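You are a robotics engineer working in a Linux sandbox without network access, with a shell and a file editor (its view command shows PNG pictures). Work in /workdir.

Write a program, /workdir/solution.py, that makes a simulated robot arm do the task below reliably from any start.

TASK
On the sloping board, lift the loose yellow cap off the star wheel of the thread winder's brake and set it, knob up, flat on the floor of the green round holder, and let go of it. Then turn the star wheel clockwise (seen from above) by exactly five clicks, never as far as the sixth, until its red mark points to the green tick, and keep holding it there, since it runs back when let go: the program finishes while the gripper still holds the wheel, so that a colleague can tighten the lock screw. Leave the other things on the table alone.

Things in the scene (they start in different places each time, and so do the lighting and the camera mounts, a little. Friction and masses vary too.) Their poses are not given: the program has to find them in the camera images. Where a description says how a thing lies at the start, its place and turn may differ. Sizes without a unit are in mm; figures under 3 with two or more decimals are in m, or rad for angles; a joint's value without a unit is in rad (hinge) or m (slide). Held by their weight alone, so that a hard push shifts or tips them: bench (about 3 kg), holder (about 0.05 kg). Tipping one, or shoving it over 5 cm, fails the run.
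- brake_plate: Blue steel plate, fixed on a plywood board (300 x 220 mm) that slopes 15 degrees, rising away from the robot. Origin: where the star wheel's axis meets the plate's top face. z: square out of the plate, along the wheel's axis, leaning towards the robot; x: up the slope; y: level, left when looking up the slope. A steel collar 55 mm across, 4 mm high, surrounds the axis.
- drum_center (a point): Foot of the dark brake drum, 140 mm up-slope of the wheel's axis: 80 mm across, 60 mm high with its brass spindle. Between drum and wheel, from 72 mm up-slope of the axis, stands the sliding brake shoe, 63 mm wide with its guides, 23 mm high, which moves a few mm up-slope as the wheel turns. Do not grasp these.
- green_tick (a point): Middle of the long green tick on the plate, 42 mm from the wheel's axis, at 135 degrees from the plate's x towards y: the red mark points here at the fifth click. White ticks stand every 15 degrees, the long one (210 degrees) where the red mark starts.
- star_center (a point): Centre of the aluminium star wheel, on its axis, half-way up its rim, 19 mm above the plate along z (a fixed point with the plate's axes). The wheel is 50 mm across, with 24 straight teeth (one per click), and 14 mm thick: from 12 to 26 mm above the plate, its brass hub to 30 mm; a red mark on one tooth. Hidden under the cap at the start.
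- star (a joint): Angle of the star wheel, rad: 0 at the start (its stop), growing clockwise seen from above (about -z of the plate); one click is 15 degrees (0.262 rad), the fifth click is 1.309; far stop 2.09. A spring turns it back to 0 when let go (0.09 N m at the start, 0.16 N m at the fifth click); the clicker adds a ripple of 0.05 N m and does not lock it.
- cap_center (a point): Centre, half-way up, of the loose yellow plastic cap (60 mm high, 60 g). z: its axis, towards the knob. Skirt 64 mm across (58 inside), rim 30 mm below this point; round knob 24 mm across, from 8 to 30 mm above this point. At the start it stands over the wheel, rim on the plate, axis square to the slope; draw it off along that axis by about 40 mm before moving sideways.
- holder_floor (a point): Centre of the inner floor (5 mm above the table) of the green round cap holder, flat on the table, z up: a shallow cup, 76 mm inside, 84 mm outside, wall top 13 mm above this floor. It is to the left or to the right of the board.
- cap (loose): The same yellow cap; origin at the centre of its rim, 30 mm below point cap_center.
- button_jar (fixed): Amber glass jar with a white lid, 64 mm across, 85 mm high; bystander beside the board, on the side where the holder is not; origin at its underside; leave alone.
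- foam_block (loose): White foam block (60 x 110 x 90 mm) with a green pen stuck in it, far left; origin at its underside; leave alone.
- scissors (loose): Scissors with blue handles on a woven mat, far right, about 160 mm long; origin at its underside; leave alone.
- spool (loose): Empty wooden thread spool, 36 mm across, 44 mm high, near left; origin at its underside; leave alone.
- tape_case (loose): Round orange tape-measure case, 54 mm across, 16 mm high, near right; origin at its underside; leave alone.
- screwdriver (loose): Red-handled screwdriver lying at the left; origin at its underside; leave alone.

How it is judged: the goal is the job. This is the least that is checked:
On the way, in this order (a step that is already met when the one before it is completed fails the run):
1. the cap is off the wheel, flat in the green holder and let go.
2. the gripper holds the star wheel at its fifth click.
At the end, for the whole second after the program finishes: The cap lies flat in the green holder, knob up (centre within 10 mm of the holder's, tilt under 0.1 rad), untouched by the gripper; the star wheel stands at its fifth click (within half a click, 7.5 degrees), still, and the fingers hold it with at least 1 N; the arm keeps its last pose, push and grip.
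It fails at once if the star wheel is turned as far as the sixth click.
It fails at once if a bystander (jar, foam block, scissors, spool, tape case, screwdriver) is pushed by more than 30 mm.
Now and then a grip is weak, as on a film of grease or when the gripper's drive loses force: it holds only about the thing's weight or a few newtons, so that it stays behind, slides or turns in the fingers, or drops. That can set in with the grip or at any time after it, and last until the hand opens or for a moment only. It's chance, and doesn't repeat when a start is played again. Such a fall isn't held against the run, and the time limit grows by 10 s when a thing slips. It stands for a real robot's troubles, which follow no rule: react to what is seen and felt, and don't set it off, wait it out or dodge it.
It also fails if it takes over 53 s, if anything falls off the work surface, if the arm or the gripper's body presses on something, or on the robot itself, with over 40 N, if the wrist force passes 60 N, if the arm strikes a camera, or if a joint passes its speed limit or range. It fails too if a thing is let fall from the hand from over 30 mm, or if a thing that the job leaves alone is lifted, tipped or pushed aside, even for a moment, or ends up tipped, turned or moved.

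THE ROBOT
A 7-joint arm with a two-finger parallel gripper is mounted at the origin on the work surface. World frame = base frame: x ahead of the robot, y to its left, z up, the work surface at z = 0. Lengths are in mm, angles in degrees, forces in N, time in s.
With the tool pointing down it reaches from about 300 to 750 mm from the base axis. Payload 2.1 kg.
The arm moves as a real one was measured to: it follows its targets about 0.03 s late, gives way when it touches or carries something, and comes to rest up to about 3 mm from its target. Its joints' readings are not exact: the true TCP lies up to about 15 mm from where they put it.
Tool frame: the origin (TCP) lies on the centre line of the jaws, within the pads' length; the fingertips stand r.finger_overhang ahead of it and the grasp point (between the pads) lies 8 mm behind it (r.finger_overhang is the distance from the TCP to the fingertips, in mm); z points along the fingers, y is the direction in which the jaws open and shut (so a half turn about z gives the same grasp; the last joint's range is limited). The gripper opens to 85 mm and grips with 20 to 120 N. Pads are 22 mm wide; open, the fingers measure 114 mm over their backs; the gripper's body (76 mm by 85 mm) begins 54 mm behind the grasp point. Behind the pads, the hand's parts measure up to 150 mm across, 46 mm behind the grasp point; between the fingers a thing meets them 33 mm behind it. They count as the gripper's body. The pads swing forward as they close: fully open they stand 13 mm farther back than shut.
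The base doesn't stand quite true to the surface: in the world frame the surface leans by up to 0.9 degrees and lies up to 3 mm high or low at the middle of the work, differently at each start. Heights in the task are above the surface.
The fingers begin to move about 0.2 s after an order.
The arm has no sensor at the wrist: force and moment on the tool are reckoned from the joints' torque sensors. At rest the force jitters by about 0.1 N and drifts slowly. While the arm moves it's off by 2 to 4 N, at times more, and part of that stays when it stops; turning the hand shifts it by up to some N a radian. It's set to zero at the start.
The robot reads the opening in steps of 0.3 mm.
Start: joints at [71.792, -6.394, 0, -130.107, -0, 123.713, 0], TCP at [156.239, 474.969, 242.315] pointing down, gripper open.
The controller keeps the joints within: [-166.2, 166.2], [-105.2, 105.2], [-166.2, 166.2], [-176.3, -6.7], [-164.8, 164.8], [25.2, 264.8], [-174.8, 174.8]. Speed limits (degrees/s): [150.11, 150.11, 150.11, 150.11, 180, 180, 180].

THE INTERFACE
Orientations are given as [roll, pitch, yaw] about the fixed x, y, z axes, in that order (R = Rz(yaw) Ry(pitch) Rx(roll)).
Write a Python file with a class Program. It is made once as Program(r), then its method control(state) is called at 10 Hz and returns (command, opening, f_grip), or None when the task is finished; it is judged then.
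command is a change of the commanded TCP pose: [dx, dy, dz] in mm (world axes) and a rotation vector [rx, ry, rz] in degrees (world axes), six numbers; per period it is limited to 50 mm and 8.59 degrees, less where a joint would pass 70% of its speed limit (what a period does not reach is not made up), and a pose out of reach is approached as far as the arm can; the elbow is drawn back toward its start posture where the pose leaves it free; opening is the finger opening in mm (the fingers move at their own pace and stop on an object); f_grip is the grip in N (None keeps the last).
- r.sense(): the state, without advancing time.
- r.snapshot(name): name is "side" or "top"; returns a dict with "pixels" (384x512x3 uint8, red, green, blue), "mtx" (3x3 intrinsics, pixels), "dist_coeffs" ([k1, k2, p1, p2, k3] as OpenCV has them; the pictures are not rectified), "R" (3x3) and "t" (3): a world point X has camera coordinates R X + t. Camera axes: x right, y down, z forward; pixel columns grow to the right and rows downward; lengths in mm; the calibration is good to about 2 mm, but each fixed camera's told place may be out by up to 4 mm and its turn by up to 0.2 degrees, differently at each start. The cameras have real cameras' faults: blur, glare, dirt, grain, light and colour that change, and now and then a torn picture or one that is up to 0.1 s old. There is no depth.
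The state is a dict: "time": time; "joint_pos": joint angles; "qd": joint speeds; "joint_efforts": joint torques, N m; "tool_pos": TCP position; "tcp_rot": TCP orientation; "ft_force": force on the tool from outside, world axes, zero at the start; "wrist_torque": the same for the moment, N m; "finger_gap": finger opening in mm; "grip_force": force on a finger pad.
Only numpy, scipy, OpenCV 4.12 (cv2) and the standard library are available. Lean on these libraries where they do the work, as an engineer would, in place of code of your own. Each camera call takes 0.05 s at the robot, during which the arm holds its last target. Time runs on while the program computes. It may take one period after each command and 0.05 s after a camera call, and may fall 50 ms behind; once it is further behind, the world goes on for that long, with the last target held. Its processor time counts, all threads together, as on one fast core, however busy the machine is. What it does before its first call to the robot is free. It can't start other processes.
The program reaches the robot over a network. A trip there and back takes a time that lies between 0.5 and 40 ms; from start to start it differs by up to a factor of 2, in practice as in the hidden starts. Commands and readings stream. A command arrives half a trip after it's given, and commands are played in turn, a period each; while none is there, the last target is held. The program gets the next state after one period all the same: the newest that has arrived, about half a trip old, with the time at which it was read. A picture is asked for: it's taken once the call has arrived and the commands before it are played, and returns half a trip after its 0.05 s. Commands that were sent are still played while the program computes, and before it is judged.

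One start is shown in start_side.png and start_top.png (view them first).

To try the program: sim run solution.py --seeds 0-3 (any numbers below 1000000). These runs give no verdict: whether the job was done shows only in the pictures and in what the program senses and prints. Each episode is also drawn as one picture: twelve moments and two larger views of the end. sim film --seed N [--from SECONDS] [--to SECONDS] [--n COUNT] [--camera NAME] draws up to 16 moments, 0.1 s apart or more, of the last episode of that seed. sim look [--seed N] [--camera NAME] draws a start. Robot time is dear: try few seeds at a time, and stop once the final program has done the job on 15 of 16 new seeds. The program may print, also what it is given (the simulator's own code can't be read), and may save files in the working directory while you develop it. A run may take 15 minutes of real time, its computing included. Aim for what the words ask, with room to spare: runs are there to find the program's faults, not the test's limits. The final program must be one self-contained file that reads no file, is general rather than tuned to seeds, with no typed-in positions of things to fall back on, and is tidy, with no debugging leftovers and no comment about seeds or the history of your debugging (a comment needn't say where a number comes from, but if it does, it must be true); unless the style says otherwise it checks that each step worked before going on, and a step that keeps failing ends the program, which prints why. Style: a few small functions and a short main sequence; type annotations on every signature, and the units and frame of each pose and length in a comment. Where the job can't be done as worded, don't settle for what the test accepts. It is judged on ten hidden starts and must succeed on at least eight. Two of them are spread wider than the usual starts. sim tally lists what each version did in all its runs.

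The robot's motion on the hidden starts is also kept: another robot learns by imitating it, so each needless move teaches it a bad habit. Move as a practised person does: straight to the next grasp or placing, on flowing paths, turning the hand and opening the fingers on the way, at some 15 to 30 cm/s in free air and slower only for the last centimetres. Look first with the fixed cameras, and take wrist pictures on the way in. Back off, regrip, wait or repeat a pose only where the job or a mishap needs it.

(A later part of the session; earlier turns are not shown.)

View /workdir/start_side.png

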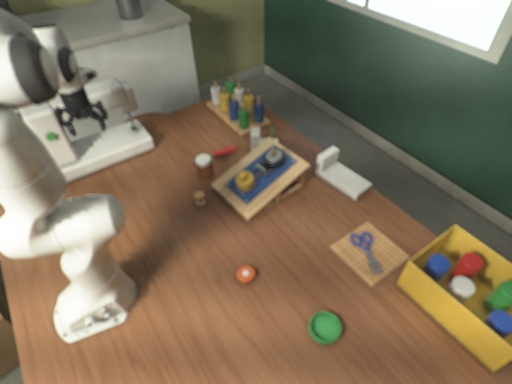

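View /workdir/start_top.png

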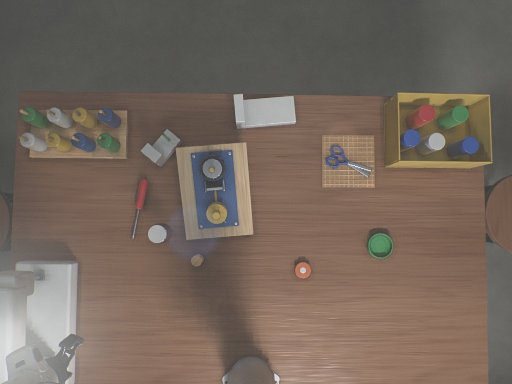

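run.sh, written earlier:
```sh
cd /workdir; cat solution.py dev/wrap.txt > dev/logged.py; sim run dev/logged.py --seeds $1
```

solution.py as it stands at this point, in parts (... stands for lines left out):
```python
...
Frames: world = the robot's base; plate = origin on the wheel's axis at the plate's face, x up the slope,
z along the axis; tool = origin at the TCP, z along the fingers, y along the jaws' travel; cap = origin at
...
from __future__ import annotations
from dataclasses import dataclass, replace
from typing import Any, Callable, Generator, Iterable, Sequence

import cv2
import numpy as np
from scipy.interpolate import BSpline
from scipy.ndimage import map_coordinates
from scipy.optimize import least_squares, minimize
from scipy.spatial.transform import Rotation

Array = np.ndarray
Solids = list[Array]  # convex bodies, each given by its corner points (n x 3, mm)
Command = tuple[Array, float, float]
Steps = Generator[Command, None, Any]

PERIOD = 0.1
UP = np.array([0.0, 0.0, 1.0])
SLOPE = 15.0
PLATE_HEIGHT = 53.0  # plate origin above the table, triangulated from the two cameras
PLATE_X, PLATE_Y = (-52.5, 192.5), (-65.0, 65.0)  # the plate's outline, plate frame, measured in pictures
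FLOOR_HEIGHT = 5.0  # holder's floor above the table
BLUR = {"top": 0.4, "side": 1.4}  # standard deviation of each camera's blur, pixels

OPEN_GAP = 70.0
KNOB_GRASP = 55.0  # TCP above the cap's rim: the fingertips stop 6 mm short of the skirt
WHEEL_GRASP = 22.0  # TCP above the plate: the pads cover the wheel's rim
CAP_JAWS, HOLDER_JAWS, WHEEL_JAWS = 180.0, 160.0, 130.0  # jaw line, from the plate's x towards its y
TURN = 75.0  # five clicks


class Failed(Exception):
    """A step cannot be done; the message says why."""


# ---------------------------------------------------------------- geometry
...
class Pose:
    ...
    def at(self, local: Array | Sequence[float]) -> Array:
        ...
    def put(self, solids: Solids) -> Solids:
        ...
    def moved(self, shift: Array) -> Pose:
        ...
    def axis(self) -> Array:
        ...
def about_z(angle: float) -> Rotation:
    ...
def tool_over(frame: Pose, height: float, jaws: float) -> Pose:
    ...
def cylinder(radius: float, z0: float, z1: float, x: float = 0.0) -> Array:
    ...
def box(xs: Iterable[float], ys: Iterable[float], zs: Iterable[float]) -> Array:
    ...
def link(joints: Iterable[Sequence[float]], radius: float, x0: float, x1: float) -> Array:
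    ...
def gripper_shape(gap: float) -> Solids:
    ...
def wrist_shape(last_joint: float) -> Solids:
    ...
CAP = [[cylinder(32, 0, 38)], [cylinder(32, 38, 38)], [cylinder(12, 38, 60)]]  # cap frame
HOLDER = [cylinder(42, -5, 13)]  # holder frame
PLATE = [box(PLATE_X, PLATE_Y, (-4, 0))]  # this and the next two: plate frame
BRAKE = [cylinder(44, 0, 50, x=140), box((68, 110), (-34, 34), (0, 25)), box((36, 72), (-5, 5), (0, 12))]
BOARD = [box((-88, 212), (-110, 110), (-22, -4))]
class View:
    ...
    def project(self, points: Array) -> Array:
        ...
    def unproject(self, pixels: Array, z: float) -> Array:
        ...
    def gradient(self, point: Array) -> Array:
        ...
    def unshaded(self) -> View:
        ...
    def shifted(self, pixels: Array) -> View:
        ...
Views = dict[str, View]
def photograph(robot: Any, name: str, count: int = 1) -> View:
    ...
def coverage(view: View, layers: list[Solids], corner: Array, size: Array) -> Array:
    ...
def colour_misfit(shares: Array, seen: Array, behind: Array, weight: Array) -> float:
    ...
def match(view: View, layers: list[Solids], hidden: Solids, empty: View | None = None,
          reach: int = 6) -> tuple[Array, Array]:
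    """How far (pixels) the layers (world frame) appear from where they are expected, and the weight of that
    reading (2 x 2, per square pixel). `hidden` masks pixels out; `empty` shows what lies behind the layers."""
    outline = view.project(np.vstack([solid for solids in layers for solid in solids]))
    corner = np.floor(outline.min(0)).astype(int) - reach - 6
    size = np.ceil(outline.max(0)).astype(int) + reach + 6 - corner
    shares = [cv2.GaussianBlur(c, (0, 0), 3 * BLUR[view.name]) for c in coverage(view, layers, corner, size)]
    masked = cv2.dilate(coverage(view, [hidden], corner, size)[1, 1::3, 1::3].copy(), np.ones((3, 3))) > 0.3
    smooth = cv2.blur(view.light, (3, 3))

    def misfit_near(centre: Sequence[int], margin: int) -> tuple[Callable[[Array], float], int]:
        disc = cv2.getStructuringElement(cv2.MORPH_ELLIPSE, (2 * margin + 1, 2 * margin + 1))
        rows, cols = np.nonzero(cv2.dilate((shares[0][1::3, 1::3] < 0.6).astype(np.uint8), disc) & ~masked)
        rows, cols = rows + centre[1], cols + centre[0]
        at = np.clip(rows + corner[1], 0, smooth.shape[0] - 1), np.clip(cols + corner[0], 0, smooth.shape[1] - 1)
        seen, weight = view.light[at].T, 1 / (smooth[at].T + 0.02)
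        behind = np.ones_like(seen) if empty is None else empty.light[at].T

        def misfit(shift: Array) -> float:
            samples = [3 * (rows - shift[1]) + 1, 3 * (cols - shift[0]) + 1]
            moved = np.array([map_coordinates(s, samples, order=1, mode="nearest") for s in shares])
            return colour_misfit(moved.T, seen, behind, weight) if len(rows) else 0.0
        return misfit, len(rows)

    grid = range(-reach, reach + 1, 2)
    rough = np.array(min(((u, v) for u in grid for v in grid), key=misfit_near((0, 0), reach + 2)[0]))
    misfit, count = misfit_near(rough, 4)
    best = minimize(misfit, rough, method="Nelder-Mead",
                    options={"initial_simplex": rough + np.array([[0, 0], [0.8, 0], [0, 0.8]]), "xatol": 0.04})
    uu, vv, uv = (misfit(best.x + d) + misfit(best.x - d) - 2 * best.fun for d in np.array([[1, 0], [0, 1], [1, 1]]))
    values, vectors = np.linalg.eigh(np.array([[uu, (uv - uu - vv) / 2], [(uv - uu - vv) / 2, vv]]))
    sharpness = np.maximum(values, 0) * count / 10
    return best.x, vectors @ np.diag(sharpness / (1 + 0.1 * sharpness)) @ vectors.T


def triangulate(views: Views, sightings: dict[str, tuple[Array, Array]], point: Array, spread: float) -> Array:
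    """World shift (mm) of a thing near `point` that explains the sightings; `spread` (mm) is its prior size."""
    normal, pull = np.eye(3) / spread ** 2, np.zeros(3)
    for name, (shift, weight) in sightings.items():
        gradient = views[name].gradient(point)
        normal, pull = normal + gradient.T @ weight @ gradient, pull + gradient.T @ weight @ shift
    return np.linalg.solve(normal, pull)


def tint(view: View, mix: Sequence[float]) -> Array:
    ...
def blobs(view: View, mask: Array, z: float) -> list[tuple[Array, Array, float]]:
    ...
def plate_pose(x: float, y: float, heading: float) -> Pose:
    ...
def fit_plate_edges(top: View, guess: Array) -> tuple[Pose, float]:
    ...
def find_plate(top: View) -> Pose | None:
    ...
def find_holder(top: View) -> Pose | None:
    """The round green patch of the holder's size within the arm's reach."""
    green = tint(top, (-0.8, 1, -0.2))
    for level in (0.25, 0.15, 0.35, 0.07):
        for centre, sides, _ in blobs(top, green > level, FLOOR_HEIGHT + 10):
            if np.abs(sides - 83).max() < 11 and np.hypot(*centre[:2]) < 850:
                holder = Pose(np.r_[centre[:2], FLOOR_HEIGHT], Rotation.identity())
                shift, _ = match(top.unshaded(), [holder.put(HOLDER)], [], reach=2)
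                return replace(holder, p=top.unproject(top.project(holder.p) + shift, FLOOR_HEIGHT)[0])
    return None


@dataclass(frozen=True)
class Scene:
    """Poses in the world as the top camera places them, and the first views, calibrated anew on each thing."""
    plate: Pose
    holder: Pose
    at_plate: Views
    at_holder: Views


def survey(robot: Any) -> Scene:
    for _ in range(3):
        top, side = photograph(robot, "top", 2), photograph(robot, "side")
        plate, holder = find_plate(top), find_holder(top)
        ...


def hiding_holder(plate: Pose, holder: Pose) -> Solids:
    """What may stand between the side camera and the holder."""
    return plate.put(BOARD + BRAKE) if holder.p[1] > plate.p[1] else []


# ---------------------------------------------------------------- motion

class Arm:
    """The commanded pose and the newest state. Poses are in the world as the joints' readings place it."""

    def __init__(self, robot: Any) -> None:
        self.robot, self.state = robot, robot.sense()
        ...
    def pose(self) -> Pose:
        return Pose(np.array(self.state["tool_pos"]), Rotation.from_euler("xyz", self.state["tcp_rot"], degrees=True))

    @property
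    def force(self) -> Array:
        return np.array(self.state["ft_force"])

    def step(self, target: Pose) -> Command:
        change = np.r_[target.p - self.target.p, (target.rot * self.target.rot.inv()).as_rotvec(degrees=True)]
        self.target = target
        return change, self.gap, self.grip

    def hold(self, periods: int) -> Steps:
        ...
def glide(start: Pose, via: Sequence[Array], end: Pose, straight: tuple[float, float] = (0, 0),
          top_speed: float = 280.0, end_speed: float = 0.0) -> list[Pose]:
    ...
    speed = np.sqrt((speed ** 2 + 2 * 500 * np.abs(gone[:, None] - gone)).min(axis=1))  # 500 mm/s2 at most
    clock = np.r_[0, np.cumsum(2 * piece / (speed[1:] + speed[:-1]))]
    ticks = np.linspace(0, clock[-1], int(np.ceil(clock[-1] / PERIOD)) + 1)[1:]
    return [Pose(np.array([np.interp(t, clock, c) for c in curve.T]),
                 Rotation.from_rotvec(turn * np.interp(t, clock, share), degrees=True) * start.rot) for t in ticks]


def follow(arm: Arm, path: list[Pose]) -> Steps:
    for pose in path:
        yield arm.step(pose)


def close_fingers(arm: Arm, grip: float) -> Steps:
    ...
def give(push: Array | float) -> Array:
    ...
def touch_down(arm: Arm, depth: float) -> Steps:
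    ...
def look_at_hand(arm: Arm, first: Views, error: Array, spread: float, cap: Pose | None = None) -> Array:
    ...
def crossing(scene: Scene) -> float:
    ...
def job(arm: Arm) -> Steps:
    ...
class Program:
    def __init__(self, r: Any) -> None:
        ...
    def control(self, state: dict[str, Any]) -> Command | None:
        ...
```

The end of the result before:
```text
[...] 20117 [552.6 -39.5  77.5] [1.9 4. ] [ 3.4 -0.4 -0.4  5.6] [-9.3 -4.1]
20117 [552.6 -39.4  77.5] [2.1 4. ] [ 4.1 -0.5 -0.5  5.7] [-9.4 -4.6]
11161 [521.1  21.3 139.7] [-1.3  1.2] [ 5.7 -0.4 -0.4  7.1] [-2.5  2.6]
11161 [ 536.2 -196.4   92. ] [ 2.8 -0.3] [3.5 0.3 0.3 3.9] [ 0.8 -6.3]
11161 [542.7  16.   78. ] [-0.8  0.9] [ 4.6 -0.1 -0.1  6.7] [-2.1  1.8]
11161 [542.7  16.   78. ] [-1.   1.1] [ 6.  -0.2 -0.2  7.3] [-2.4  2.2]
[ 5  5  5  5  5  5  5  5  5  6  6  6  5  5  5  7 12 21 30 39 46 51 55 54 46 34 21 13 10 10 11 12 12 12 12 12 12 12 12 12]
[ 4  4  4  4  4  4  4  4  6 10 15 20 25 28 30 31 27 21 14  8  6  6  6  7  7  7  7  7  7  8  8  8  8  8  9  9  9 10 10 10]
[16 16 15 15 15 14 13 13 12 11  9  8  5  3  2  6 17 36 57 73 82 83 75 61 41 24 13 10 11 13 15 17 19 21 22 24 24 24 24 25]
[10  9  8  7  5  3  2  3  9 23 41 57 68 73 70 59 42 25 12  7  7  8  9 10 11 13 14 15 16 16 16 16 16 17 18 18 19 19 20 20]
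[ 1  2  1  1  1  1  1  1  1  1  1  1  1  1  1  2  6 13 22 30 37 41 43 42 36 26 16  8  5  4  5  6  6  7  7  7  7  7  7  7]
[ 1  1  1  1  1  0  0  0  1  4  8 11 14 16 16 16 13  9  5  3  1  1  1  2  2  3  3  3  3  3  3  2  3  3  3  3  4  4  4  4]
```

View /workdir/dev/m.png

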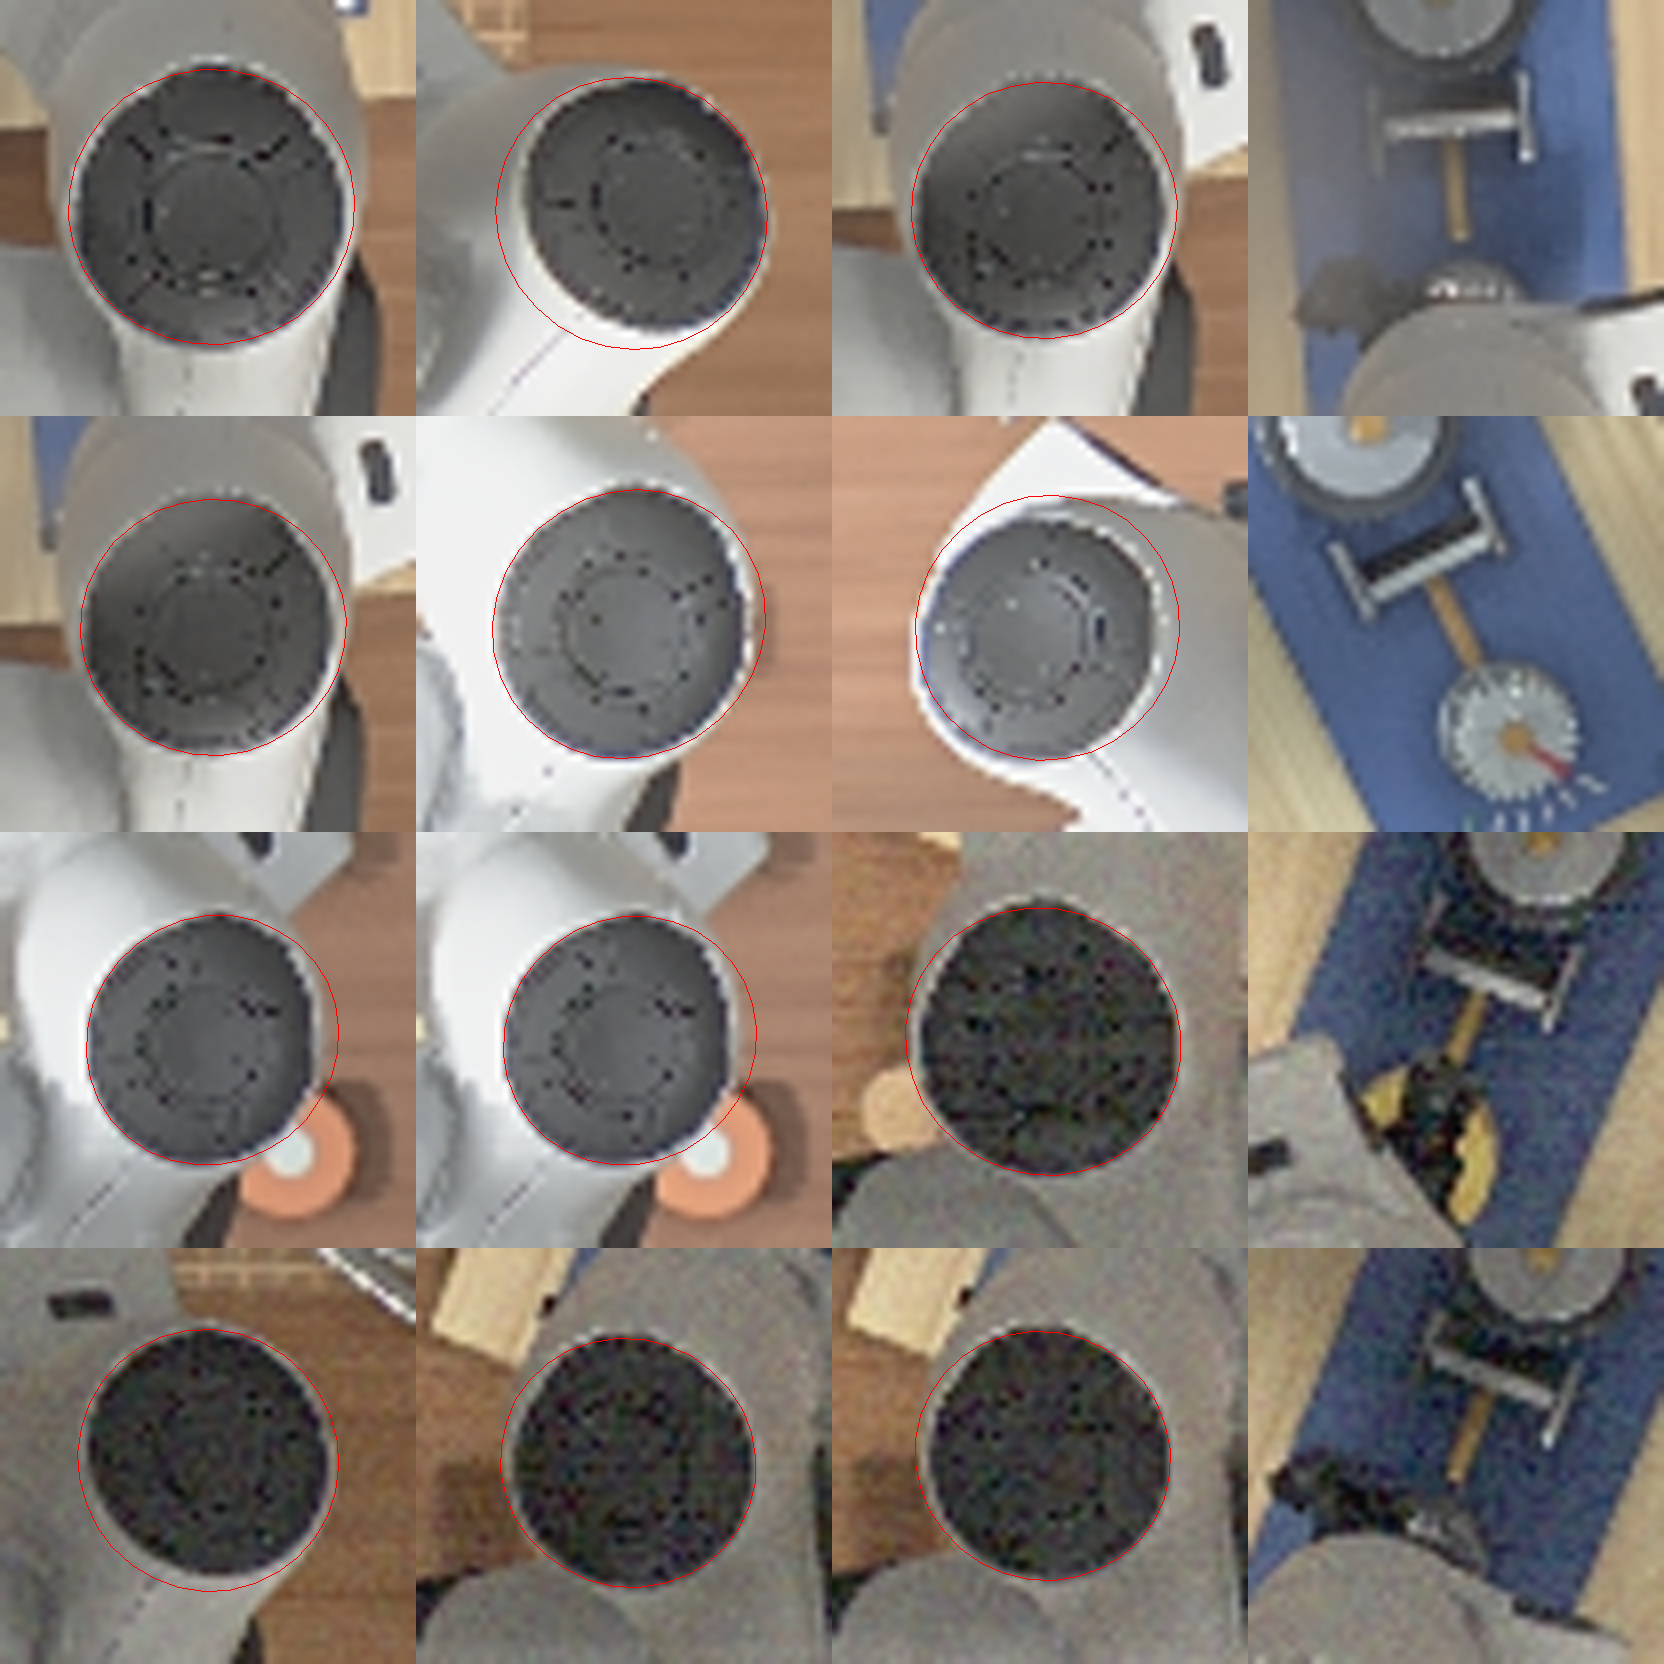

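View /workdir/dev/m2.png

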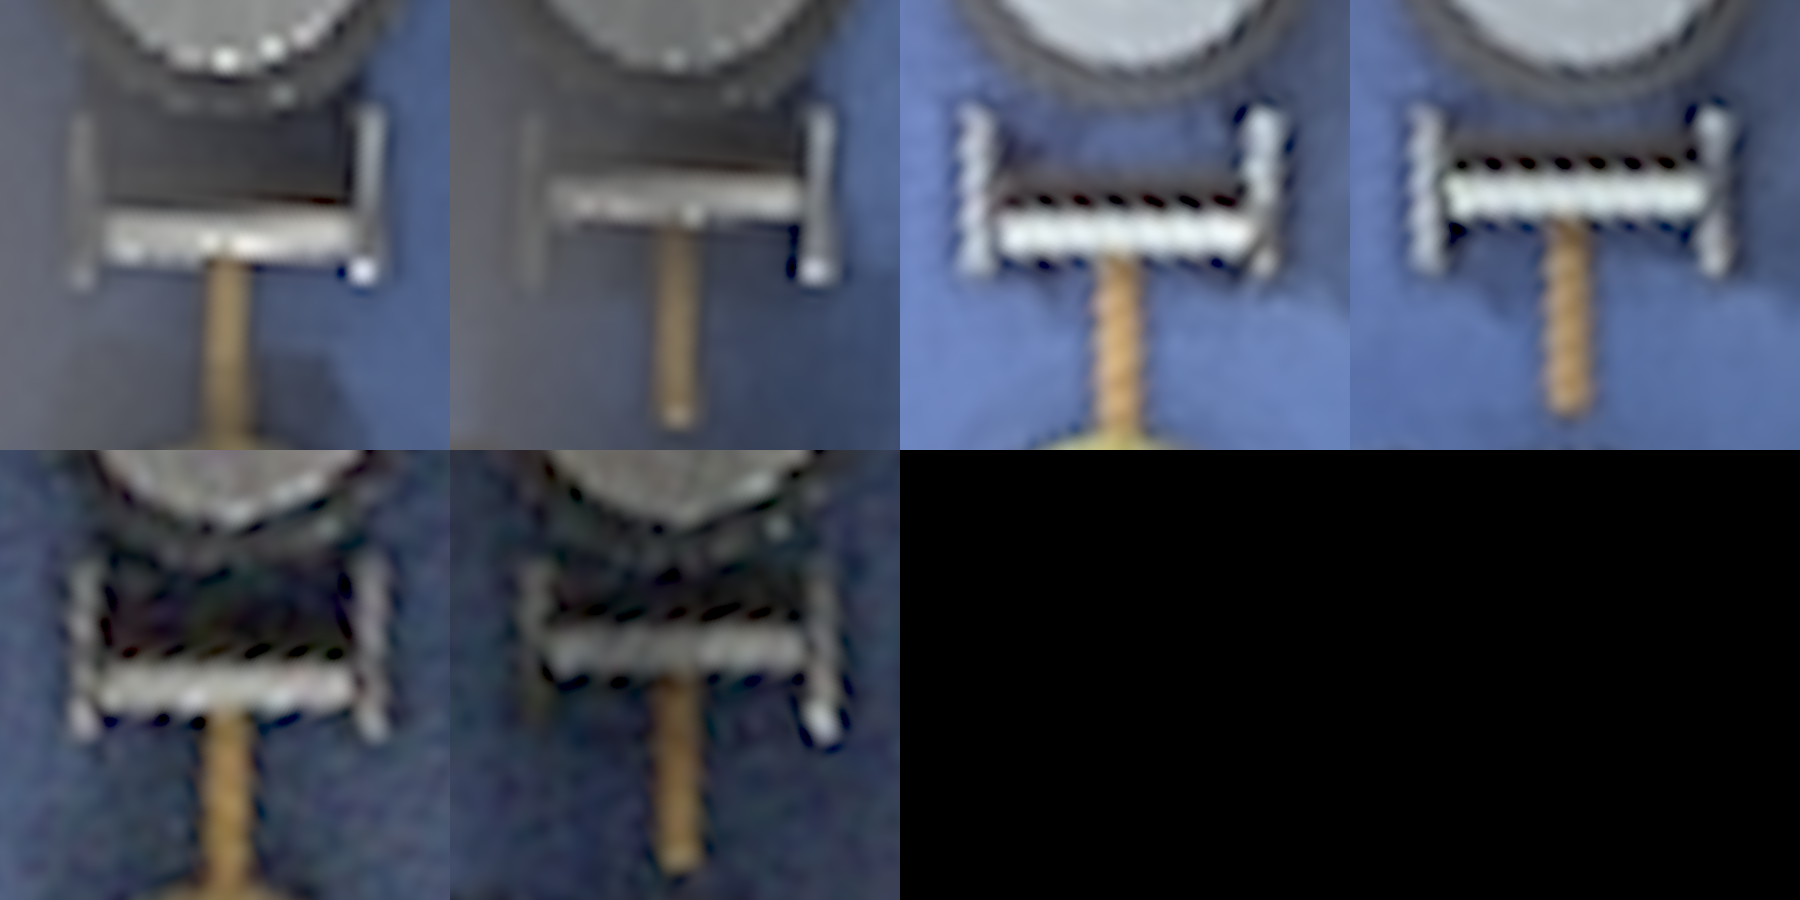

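```bash
cd /workdir; python3 - <<'E'
s=open('solution.py').read()
s=s.replace("from scipy.spatial.transform","from scipy.signal import peak_widths\nfrom scipy.spatial.transform")
s=s.replace('''WHEEL_GRASP = 22.0  # TCP above the plate: the pads cover the wheel's rim
CAP_JAWS, HOLDER_JAWS, WHEEL_JAWS = 180.0, 160.0, 130.0  # jaw line, from the plate's x towards its y
TURN = 75.0  # five clicks
''','''WHEEL_GRASP = 20.5  # TCP above the plate: the pads cover the wheel's rim and clear the collar
KNOB_GAP, WHEEL_GAP = (19.0, 27.0), (44.0, 53.0)  # openings that show the thing is between the pads
# Jaw lines, from the plate's x towards its y.
CAP_JAWS = 180.0  # the top camera sees the up-slope finger
HOLDER_JAWS = 160.0  # the knuckles stay clear of the board
WHEEL_JAWS = 127.5  # each pad lies on two teeth, and no finger passes the brake shoe
TURN = 75.0  # five clicks
SHOE_TRAVEL = 7.85  # the brake shoe's travel over those clicks, measured in pictures
TRIES = 4
''')
s=s.replace('''    best = minimize(misfit, rough, method="Nelder-Mead",
''','''    best = minimize(misfit, rough, method="Nelder-Mead", bounds=[(k - 2.5, k + 2.5) for k in rough],
''')
a=s.index("def triangulate");b=s.index("def tint")
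s=s[:a]+s[b:]
a=s.index("# ---------------------------------------------------------------- motion")
s=s[:a]+'''def shoe_position(top: View, plate: Pose) -> float:
    """Place (mm along the plate's x) of the bright bar on the brake shoe."""
    along, across = np.arange(62, 102, 0.2), np.arange(-20, 21, 1.0)
    pixels = top.project(plate.at(box(along, across, [20])))
    profile = map_coordinates(top.light.mean(axis=2), pixels.T[::-1], order=1).reshape(len(along), -1).mean(axis=1)
    _, _, near, far = peak_widths(profile, [25 + profile[25:-25].argmax()])
    return float(np.interp((near[0] + far[0]) / 2, np.arange(len(along)), along))


def yellow_share(view: View, first: View, plate: Pose) -> Array:
    """How much each pixel looks like the cap (0 to 1), with the hues of cap and board from the first view."""
    def yellowness(v: View) -> Array:
        red, green, blue = cv2.split(cv2.GaussianBlur(v.light, (0, 0), 0.7) ** (1 / 2.2))
        return (np.minimum(red, green) - blue) / (np.minimum(red, green) + blue + 0.05)

    cap, board = (np.median(map_coordinates(yellowness(first), first.project(plate.at(points)).T[::-1], order=1))
                  for points in (cylinder(18, 38, 38), box(range(-70, 200, 20), (-88, 88), [-4])))
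    return np.clip(((yellowness(view) - board) / (cap - board) - 0.2) / 0.6, 0, 1)


def cap_misfit(view: View, yellow: Array, cap: Pose, around: Array, hidden: Solids) -> float:
    """0 if the yellow near the world point `around` (mm) is just the cap at that pose, 1 if they share nothing."""
    corner = np.clip(view.project(around)[0].astype(int) - 24, 0, np.array(yellow.shape[::-1]) - 48)
    _, drawn, masked = coverage(view, [cap.put(CAP[0] + CAP[2]), hidden], corner, np.array([48, 48]))
    drawn = cv2.GaussianBlur(drawn, (0, 0), 3 * BLUR[view.name])[1::3, 1::3]
    seen = yellow[corner[1]:corner[1] + 48, corner[0]:corner[0] + 48] * (1 - masked[1::3, 1::3])
    return float(((drawn - seen) ** 2).sum() / ((drawn ** 2 + seen ** 2).sum() + 1))


'''+s[a:]
a=s.index("def follow(")
s=s[:a]+'''def follow(arm: Arm, path: list[Pose], stop: Callable[[], bool] = lambda: False) -> Steps:
    """Play a path; returns False if `stop` or a knock (over 22 N) ended it early."""
    for pose in path:
        yield arm.step(pose)
        if stop() or np.linalg.norm(arm.force) > 22:
            return False
    return True


def travel(arm: Arm, end: Pose, height: float, straight: tuple[float, float]) -> list[Pose]:
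    """A path out along the fingers, across at `height` (world, mm) and in along the fingers to `end`; its first
    and last `straight` mm keep to those lines."""
    ends = []
    for pose, run in zip((arm.target, end), straight):
        rise = max((height - pose.p[2]) / -pose.axis[2], 1.4 * run, 5)
        ends.append([pose.p - k * pose.axis for k in (max(0.6 * run, 2), rise)])
    via = [*ends[0], (ends[0][1] + ends[1][1]) / 2, *ends[1][::-1]]
    return glide(arm.target, via, end, straight)


def close_fingers(arm: Arm, grip: float, expected: tuple[float, float]) -> Steps:
    """Close and let the fingers centre the hand on the thing; returns whether the opening is as expected."""
    arm.gap, arm.grip = 0.0, grip
    for _ in range(15):
        before = arm.state["finger_gap"]
        yield from arm.hold(1)
        if before < OPEN_GAP - 5 and abs(arm.state["finger_gap"] - before) < 0.4:
            break
    arm.target_on_hand = None
    return arm.grips(expected)


def open_fingers(arm: Arm) -> Steps:
    """Take the load off the hand and open until the pads are clear of what they held."""
    clear, arm.gap = min(arm.state["finger_gap"] + 10, OPEN_GAP - 2), OPEN_GAP
    yield arm.step(replace(arm.target, p=arm.pose.p))
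    for _ in range(10):
        if arm.state["finger_gap"] > clear:
            return
        yield from arm.hold(1)
    raise Failed("the fingers do not open")


def touch_down(arm: Arm, path: list[Pose]) -> Steps:
    """Follow a path downwards until something bears the hand; returns whether something did."""
    forces, heights = [arm.force[2]], [arm.pose.p[2]]

    def borne() -> bool:
        rise, sunk = arm.force[2] - np.median(forces[-6:]), heights[-1] - arm.pose.p[2]
        forces.append(arm.force[2])
        heights.append(arm.pose.p[2])
        return rise > 10 or (rise > 4 and sunk < 1.5 and len(forces) > 4)
    return not (yield from follow(arm, path, borne))


# ---------------------------------------------------------------- the job

@dataclass(frozen=True)
class Offset:
    """Where the cameras see the TCP less where the joints put it (world, mm), near the world point `place`."""
    mean: Array
    cov: Array
    place: Array

    def given(self, rows: Array, readings: Array, weight: Array) -> Offset:
        """Updated with readings of rows @ offset."""
        cov = np.linalg.inv(np.linalg.inv(self.cov) + rows.T @ weight @ rows)
        return Offset(self.mean + cov @ rows.T @ weight @ (readings - rows @ self.mean), cov, self.place)

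    def near(self, place: Array) -> Offset:
        """The forecast for another place: the joints' share of it swings round with the arm."""
        swing = np.degrees(np.arctan2(place[1], place[0]) - np.arctan2(self.place[1], self.place[0]))
        return Offset(about_z(0.75 * swing).apply(self.mean), np.diag([2.5, 2.5, 3.0]) ** 2, place)


def hand_shapes(arm: Arm, offset: Offset) -> tuple[Solids, Solids]:
    """The gripper and the wrist, world frame."""
    hand = arm.pose.moved(offset.mean)
    return hand.put(gripper_shape(arm.state["finger_gap"])), hand.put(wrist_shape(arm.state["joint_pos"][6]))


def look_at_hand(arm: Arm, empty: Iterable[View], guess: Offset, with_cap: bool = False) -> Offset:
    """Improve the offset with a picture of the resting hand from each camera that has an `empty` view."""
    views = [(replace(old, light=photograph(arm.robot, old.name).light), old) for old in empty]
    arm.state = arm.robot.sense()
    hand, offset = arm.pose.moved(guess.mean), guess
    gripper, wrist = hand_shapes(arm, guess)
    cap = Pose(hand.at([0, 0, KNOB_GRASP]), hand.rot * Rotation.from_euler("x", 180, degrees=True))
    layers = [cap.put(solids) for solids in CAP if with_cap] + [gripper]
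    for view, old in views:
        shift, weight = match(view, layers, wrist, old, reach=4 if with_cap else 8)
        rows = view.gradient(hand.p)
        offset = offset.given(rows, shift + rows @ guess.mean, weight)
    return offset


def cap_is_at(arm: Arm, scene: Scene, first: View, cap: Pose, offset: Offset) -> bool:
    """Whether the side camera sees the cap at that pose, past the hand."""
    yellow = yellow_share(photograph(arm.robot, "side"), scene.at_plate["side"], scene.plate)
    misfit = cap_misfit(first, yellow, cap, cap.at([0, 0, 30]), sum(hand_shapes(arm, offset), []))
    print("misfit %.3f" % misfit)
    return misfit < 0.3


def crossing(scene: Scene, start: Array, end: Array) -> float:
    """Height (world, mm) at which the TCP, with the cap under it, clears all between two world points."""
    near_drum = np.linalg.norm((np.linspace(start, end, 30) - scene.plate.at([140, 0, 30]))[:, :2], axis=1).min() < 125
    return KNOB_GRASP + (185 if near_drum else 125)


def grasp_cap(arm: Arm, cap: Pose, jaws: float, empty: Iterable[View], guess: Offset) -> Steps:
    """Take the cap by its knob, looking at the hand on the way in; returns (held, offset)."""
    arm.gap = OPEN_GAP
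    hover = tool_over(cap, KNOB_GRASP + 35, jaws).moved(-guess.mean)
    above = min(70, np.linalg.norm(hover.p - arm.target.p) / 5)
    if not (yield from follow(arm, glide(arm.target, [hover.p + above * cap.axis], hover))):
        raise Failed("the hand struck something on its way to the cap")
    yield from arm.hold(1)
    offset = look_at_hand(arm, empty, guess)
    print("offset", offset.mean.round(1), np.sqrt(np.diag(offset.cov)).round(1))
    grasp = tool_over(cap, KNOB_GRASP, jaws).moved(-offset.mean)
    if not (yield from follow(arm, glide(arm.target, [grasp.p + 18 * cap.axis], grasp, top_speed=80))):
        return False, offset
    if not (yield from close_fingers(arm, 40, KNOB_GAP)):
        return False, offset
    across = grasp.rot.apply([[0, 1, 0]])
    offset = offset.given(across, across @ (cap.p - arm.pose.p), np.eye(1))
    print("felt", offset.mean.round(1), cap.rot.inv().apply(arm.pose.p - grasp.p).round(1))
    return True, offset


def place_cap(arm: Arm, scene: Scene, guess: Offset) -> Steps:
    """Carry the cap to the holder, set it down and let go; returns whether it is known to lie on the floor."""
    def lost() -> bool:
        return not arm.grips(KNOB_GAP)

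    jaws = scene.heading + HOLDER_JAWS
    hover = tool_over(scene.holder, KNOB_GRASP + 30, jaws).moved(-guess.mean)
    if not (yield from follow(arm, travel(arm, hover, crossing(scene, arm.target.p, hover.p), (45, 0)), lost)):
        return False
    yield from arm.hold(1)
    if lost():
        return False
    offset = look_at_hand(arm, [scene.at_holder["side"]], guess, with_cap=True)
    print("holder", (offset.mean - guess.mean).round(1))
    seat = tool_over(scene.holder, KNOB_GRASP, jaws).moved(-offset.mean)
    yield from touch_down(arm, glide(arm.target, [seat.p + 24 * UP, seat.p + 15 * UP], seat.moved(-18 * UP), top_speed=45))
    print("touch", (arm.pose.p - seat.p).round(1))
    on_floor = not lost() and abs(arm.pose.p[2] - seat.p[2]) < 6.5  # half the height of the holder's wall
    yield from open_fingers(arm)
    return on_floor and cap_is_at(arm, scene, scene.at_holder["side"], scene.holder, offset)


def stow_cap(arm: Arm, scene: Scene) -> Steps:
    """Move the cap from the wheel into the holder; returns the hand's offset at the wheel."""
    unknown = Offset(np.zeros(3), 8.0 ** 2 * np.eye(3), scene.plate.p)
    held, at_wheel = yield from grasp_cap(arm, scene.plate, CAP_JAWS, scene.at_plate.values(), unknown)
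    if held and (yield from place_cap(arm, scene, at_wheel.near(scene.holder.p))):
        return at_wheel
    yield from arm.hold(10)
    photograph(arm.robot, "top"), photograph(arm.robot, "side")
    raise Failed("cap lost")


def turn_hand(arm: Arm, axis: Array, angle: float) -> Steps:
    """Turn clockwise about a world axis at 50 degrees/s on average, letting the wheel guide the hand's place."""
    start = arm.target.rot
    for k in np.linspace(0, 1, int(abs(angle) / 5) + 4)[1:]:
        rot = Rotation.from_rotvec(-axis * angle * k * k * (3 - 2 * k), degrees=True) * start
        yield arm.step(Pose(arm.target.p + 0.3 * (arm.pose.p - arm.target.p), rot))


def wheel_angle(arm: Arm, scene: Scene) -> float:
    """The wheel's angle, read from how far it has pushed the brake shoe."""
    now, first = (shoe_position(v, scene.plate) for v in (photograph(arm.robot, "top", 2), scene.at_plate["top"]))
    arm.state = arm.robot.sense()
    print("wheel %.1f" % (TURN * (now - first) / SHOE_TRAVEL), arm.state["finger_gap"], arm.state["grip_force"])
    return TURN * (now - first) / SHOE_TRAVEL


def turn_wheel(arm: Arm, scene: Scene) -> Steps:
    """Turn the gripped wheel to its fifth click, making up for a small slip; returns whether it stays there."""
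    missing = TURN
    for _ in range(3):
        yield from turn_hand(arm, scene.plate.axis, missing)
        for _ in range(2):
            yield from arm.hold(1)
            missing = TURN - wheel_angle(arm, scene)
            if abs(missing) > 4:
                break
        if not arm.grips(WHEEL_GAP) or arm.state["grip_force"] < arm.grip / 2 or abs(missing) > 20:
            return False
        if abs(missing) <= 4:
            return True
    return False


def set_wheel(arm: Arm, scene: Scene, offset: Offset) -> Steps:
    """Grip the wheel and turn it; after a slip let it run back to its stop and take it anew."""
    grasp = tool_over(scene.plate, WHEEL_GRASP, WHEEL_JAWS).moved(-offset.mean)
    path = travel(arm, grasp, crossing(scene, arm.target.p, grasp.p) - 35, (25, 35))
    for _ in range(TRIES):
        if not (yield from follow(arm, path)):
            raise Failed("the hand struck something on its way to the wheel")
        if (yield from close_fingers(arm, 60, WHEEL_GAP)) and (yield from turn_wheel(arm, scene)):
            print("end", scene.plate.rot.inv().apply(arm.pose.p - grasp.p).round(1))
            return
        yield from open_fingers(arm)
        path = glide(arm.target, [], grasp)
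    raise Failed("the wheel does not stay at its fifth click")


def job(arm: Arm) -> Steps:
    scene = survey(arm.robot)
    offset = yield from stow_cap(arm, scene)
    yield from set_wheel(arm, scene, offset)


'''+s[s.index("class Program"):]
s=s.replace('''    arm.target_on_hand = None
''','''    yield arm.step(replace(arm.target, p=arm.pose.p))
''').replace('''        if before < OPEN_GAP - 5 and abs(arm.state["finger_gap"] - before) < 0.4:''','''        if arm.state["grip_force"] > grip / 2 or (before < OPEN_GAP - 5 and before - arm.state["finger_gap"] < 0.4):''')
s=s.replace('''    def step(self''','''    def grips(self, expected: tuple[float, float]) -> bool:
        """Whether the opening lies in the given range (mm)."""
        return expected[0] < self.state["finger_gap"] < expected[1]

    def step(self''')
s=s.replace('''    at_holder: Views
''','''    at_holder: Views

    @property
    def heading(self) -> float:
        """Direction up the slope, from the world's x towards its y."""
        return float(self.plate.rot.as_euler("ZYX", degrees=True)[0])
''')
open('solution.py','w').write(s)
E
bash dev/run.sh 0,2-8
```

```text
seed 0: ran (15.02 s, 0.24 s of it while the program computed)
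  peaks (forces smoothed over 0.04 s; joint_speed as a share of its limit): {'wrist_N': 8.42, 'joint_speed': 0.37}
  printed:
    offset [-1.8 -1.  -5.8] [1.5 1.3 2.1]
    felt [-3.3 -1.6 -5. ] [2.3 0.4 0.3]
    holder [0.1 1.  0.8]
    touch [ 0.1  0.8 -0.4]
    misfit 0.058
    wheel 72.9 47.599999999999994 63.72678145766258
    wheel 72.9 47.599999999999994 63.88272184878588
    end [ 2.4 -1.2  1.3]
    key 1013 t=13.6
seed 2: ran (15.04 s, 0.28 s of it while the program computed)
  peaks (forces smoothed over 0.04 s; joint_speed as a share of its limit): {'wrist_N': 11.0, 'joint_speed': 0.41}
  printed:
    offset [-3.8 -3.1 -2.8] [1.1 1.1 2. ]
    felt [-4.2 -3.  -3. ] [ 1.   0.7 -0. ]
    holder [0.2 1.  1. ]
    touch [ 0.4  0.9 -1.8]
    misfit 0.100
    wheel 78.3 47.31999999999999 64.83053187432233
    wheel 78.5 47.31999999999999 64.83131055312697
    end [ 1.9 -0.7  0.9]
    key 11161 t=13.6
seed 3: ran (15.71 s, 0.21 s of it while the program computed)
  peaks (forces smoothed over 0.04 s; joint_speed as a share of its limit): {'wrist_N': 15.34, 'joint_speed': 0.47}
  printed:
    offset [-5.  -3.4 -0.9] [1.4 1.4 2.2]
    felt [-6.3 -4.2 -0.1] [1.9 0.2 0.1]
    holder [0.8 0.2 0.9]
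    touch [0.1 0.7 1.8]
    misfit 0.083
    wheel 72.5 47.599999999999994 63.72033381834626
    wheel 72.1 47.599999999999994 63.88522205874324
    end [ 2.3 -1.   1.2]
    key 12301 t=14.3
seed 4: ran (15.65 s, 0.2 s of it while the program computed)
  peaks (forces smoothed over 0.04 s; joint_speed as a share of its limit): {'wrist_N': 10.77, 'joint_speed': 0.32}
  printed:
    offset [-7.8  1.3 -5.3] [1.  1.2 2. ]
    felt [-8.1  1.8 -5.9] [1.2 0.7 0.3]
    holder [ 2.7 -0.8  0.1]
    touch [ 0.1 -0.4 -0.5]
    misfit 0.114
    wheel 72.1 47.599999999999994 65.20110575482249
    wheel 72.3 47.599999999999994 65.23392207920551
    end [-0.1  1.7  0.1]
    key 12326 t=14.2
seed 5: ran (14.38 s, 0.21 s of it while the program computed)
  peaks (forces smoothed over 0.04 s; joint_speed as a share of its limit): {'wrist_N': 11.51, 'joint_speed': 0.35}
  printed:
    offset [-5.7 -2.  -3.1] [1.  1.1 1.9]
    felt [-6.5 -1.7 -3.6] [2.2 0.7 1.6]
    holder [-0.8 -1.4 -2.7]
    touch [ 0.4 -0.1  1.5]
    misfit 0.097
    wheel 74.6 47.31999999999999 63.528602700121155
    wheel 74.7 47.31999999999999 63.52917955614885
    end [2.3 0.2 1.1]
    key 8177 t=13.0
seed 6: ran (15.57 s, 0.21 s of it while the program computed)
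  peaks (forces smoothed over 0.04 s; joint_speed as a share of its limit): {'wrist_N': 9.16, 'joint_speed': 0.53}
  printed:
    offset [-4.2 -2.3 -7.6] [1.  1.2 2.1]
    felt [-5.7 -2.7 -8.1] [3.5 0.5 2.1]
    holder [-1.3  0.3 -0.6]
    touch [0.6 0.  3. ]
    misfit 0.117
    wheel 74.2 47.31999999999999 63.69843900203705
    wheel 74.2 47.31999999999999 63.72606424614787
    end [2.3 1.3 1.1]
    key 8339 t=14.2
seed 7: ran (14.06 s, 0.17 s of it while the program computed)
  peaks (forces smoothed over 0.04 s; joint_speed as a share of its limit): {'wrist_N': 10.61, 'joint_speed': 0.39}
  printed:
    offset [-5.  -4.6 -4.6] [1.3 1.3 2.1]
    felt [-6.  -5.  -4.4] [1.6 0.5 0.1]
    holder [-0.8 -1.6 -3.6]
    touch [-0.2 -0.3  0.1]
    misfit 0.062
    wheel 76.0 47.599999999999994 65.06508411839604
    wheel 75.9 47.599999999999994 65.09261911734939
    end [1.6 0.2 0.5]
    key 7010 t=12.6
seed 8: ran (15.86 s, 0.21 s of it while the program computed)
  peaks (forces smoothed over 0.04 s; joint_speed as a share of its limit): {'wrist_N': 17.79, 'joint_speed': 0.37}
  printed:
    offset [-4.8 -6.6 -6.4] [1.1 1.3 2.2]
    felt [-6.1 -7.2 -6.2] [2.4 0.4 0.6]
    holder [ 0.3 -0.7 -0.2]
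    touch [0.7 0.9 1.7]
    misfit 0.049
    wheel 75.3 47.31999999999999 63.35693260654807
    wheel 75.4 47.31999999999999 63.35697898641229
    end [ 2.5 -0.1  1.3]
    key 25962 t=14.4
seed 0 drawn, picture: /workdir/pics/film_26_0.png
seed 2 drawn, picture: /workdir/pics/film_26_2.png
seed 3 drawn, picture: /workdir/pics/film_26_3.png
seed 4 drawn, picture: /workdir/pics/film_26_4.png
seed 5 drawn, picture: /workdir/pics/film_26_5.png
seed 6 drawn, picture: /workdir/pics/film_26_6.png
seed 7 drawn, picture: /workdir/pics/film_26_7.png
seed 8 drawn, picture: /workdir/pics/film_26_8.png
8 run
```

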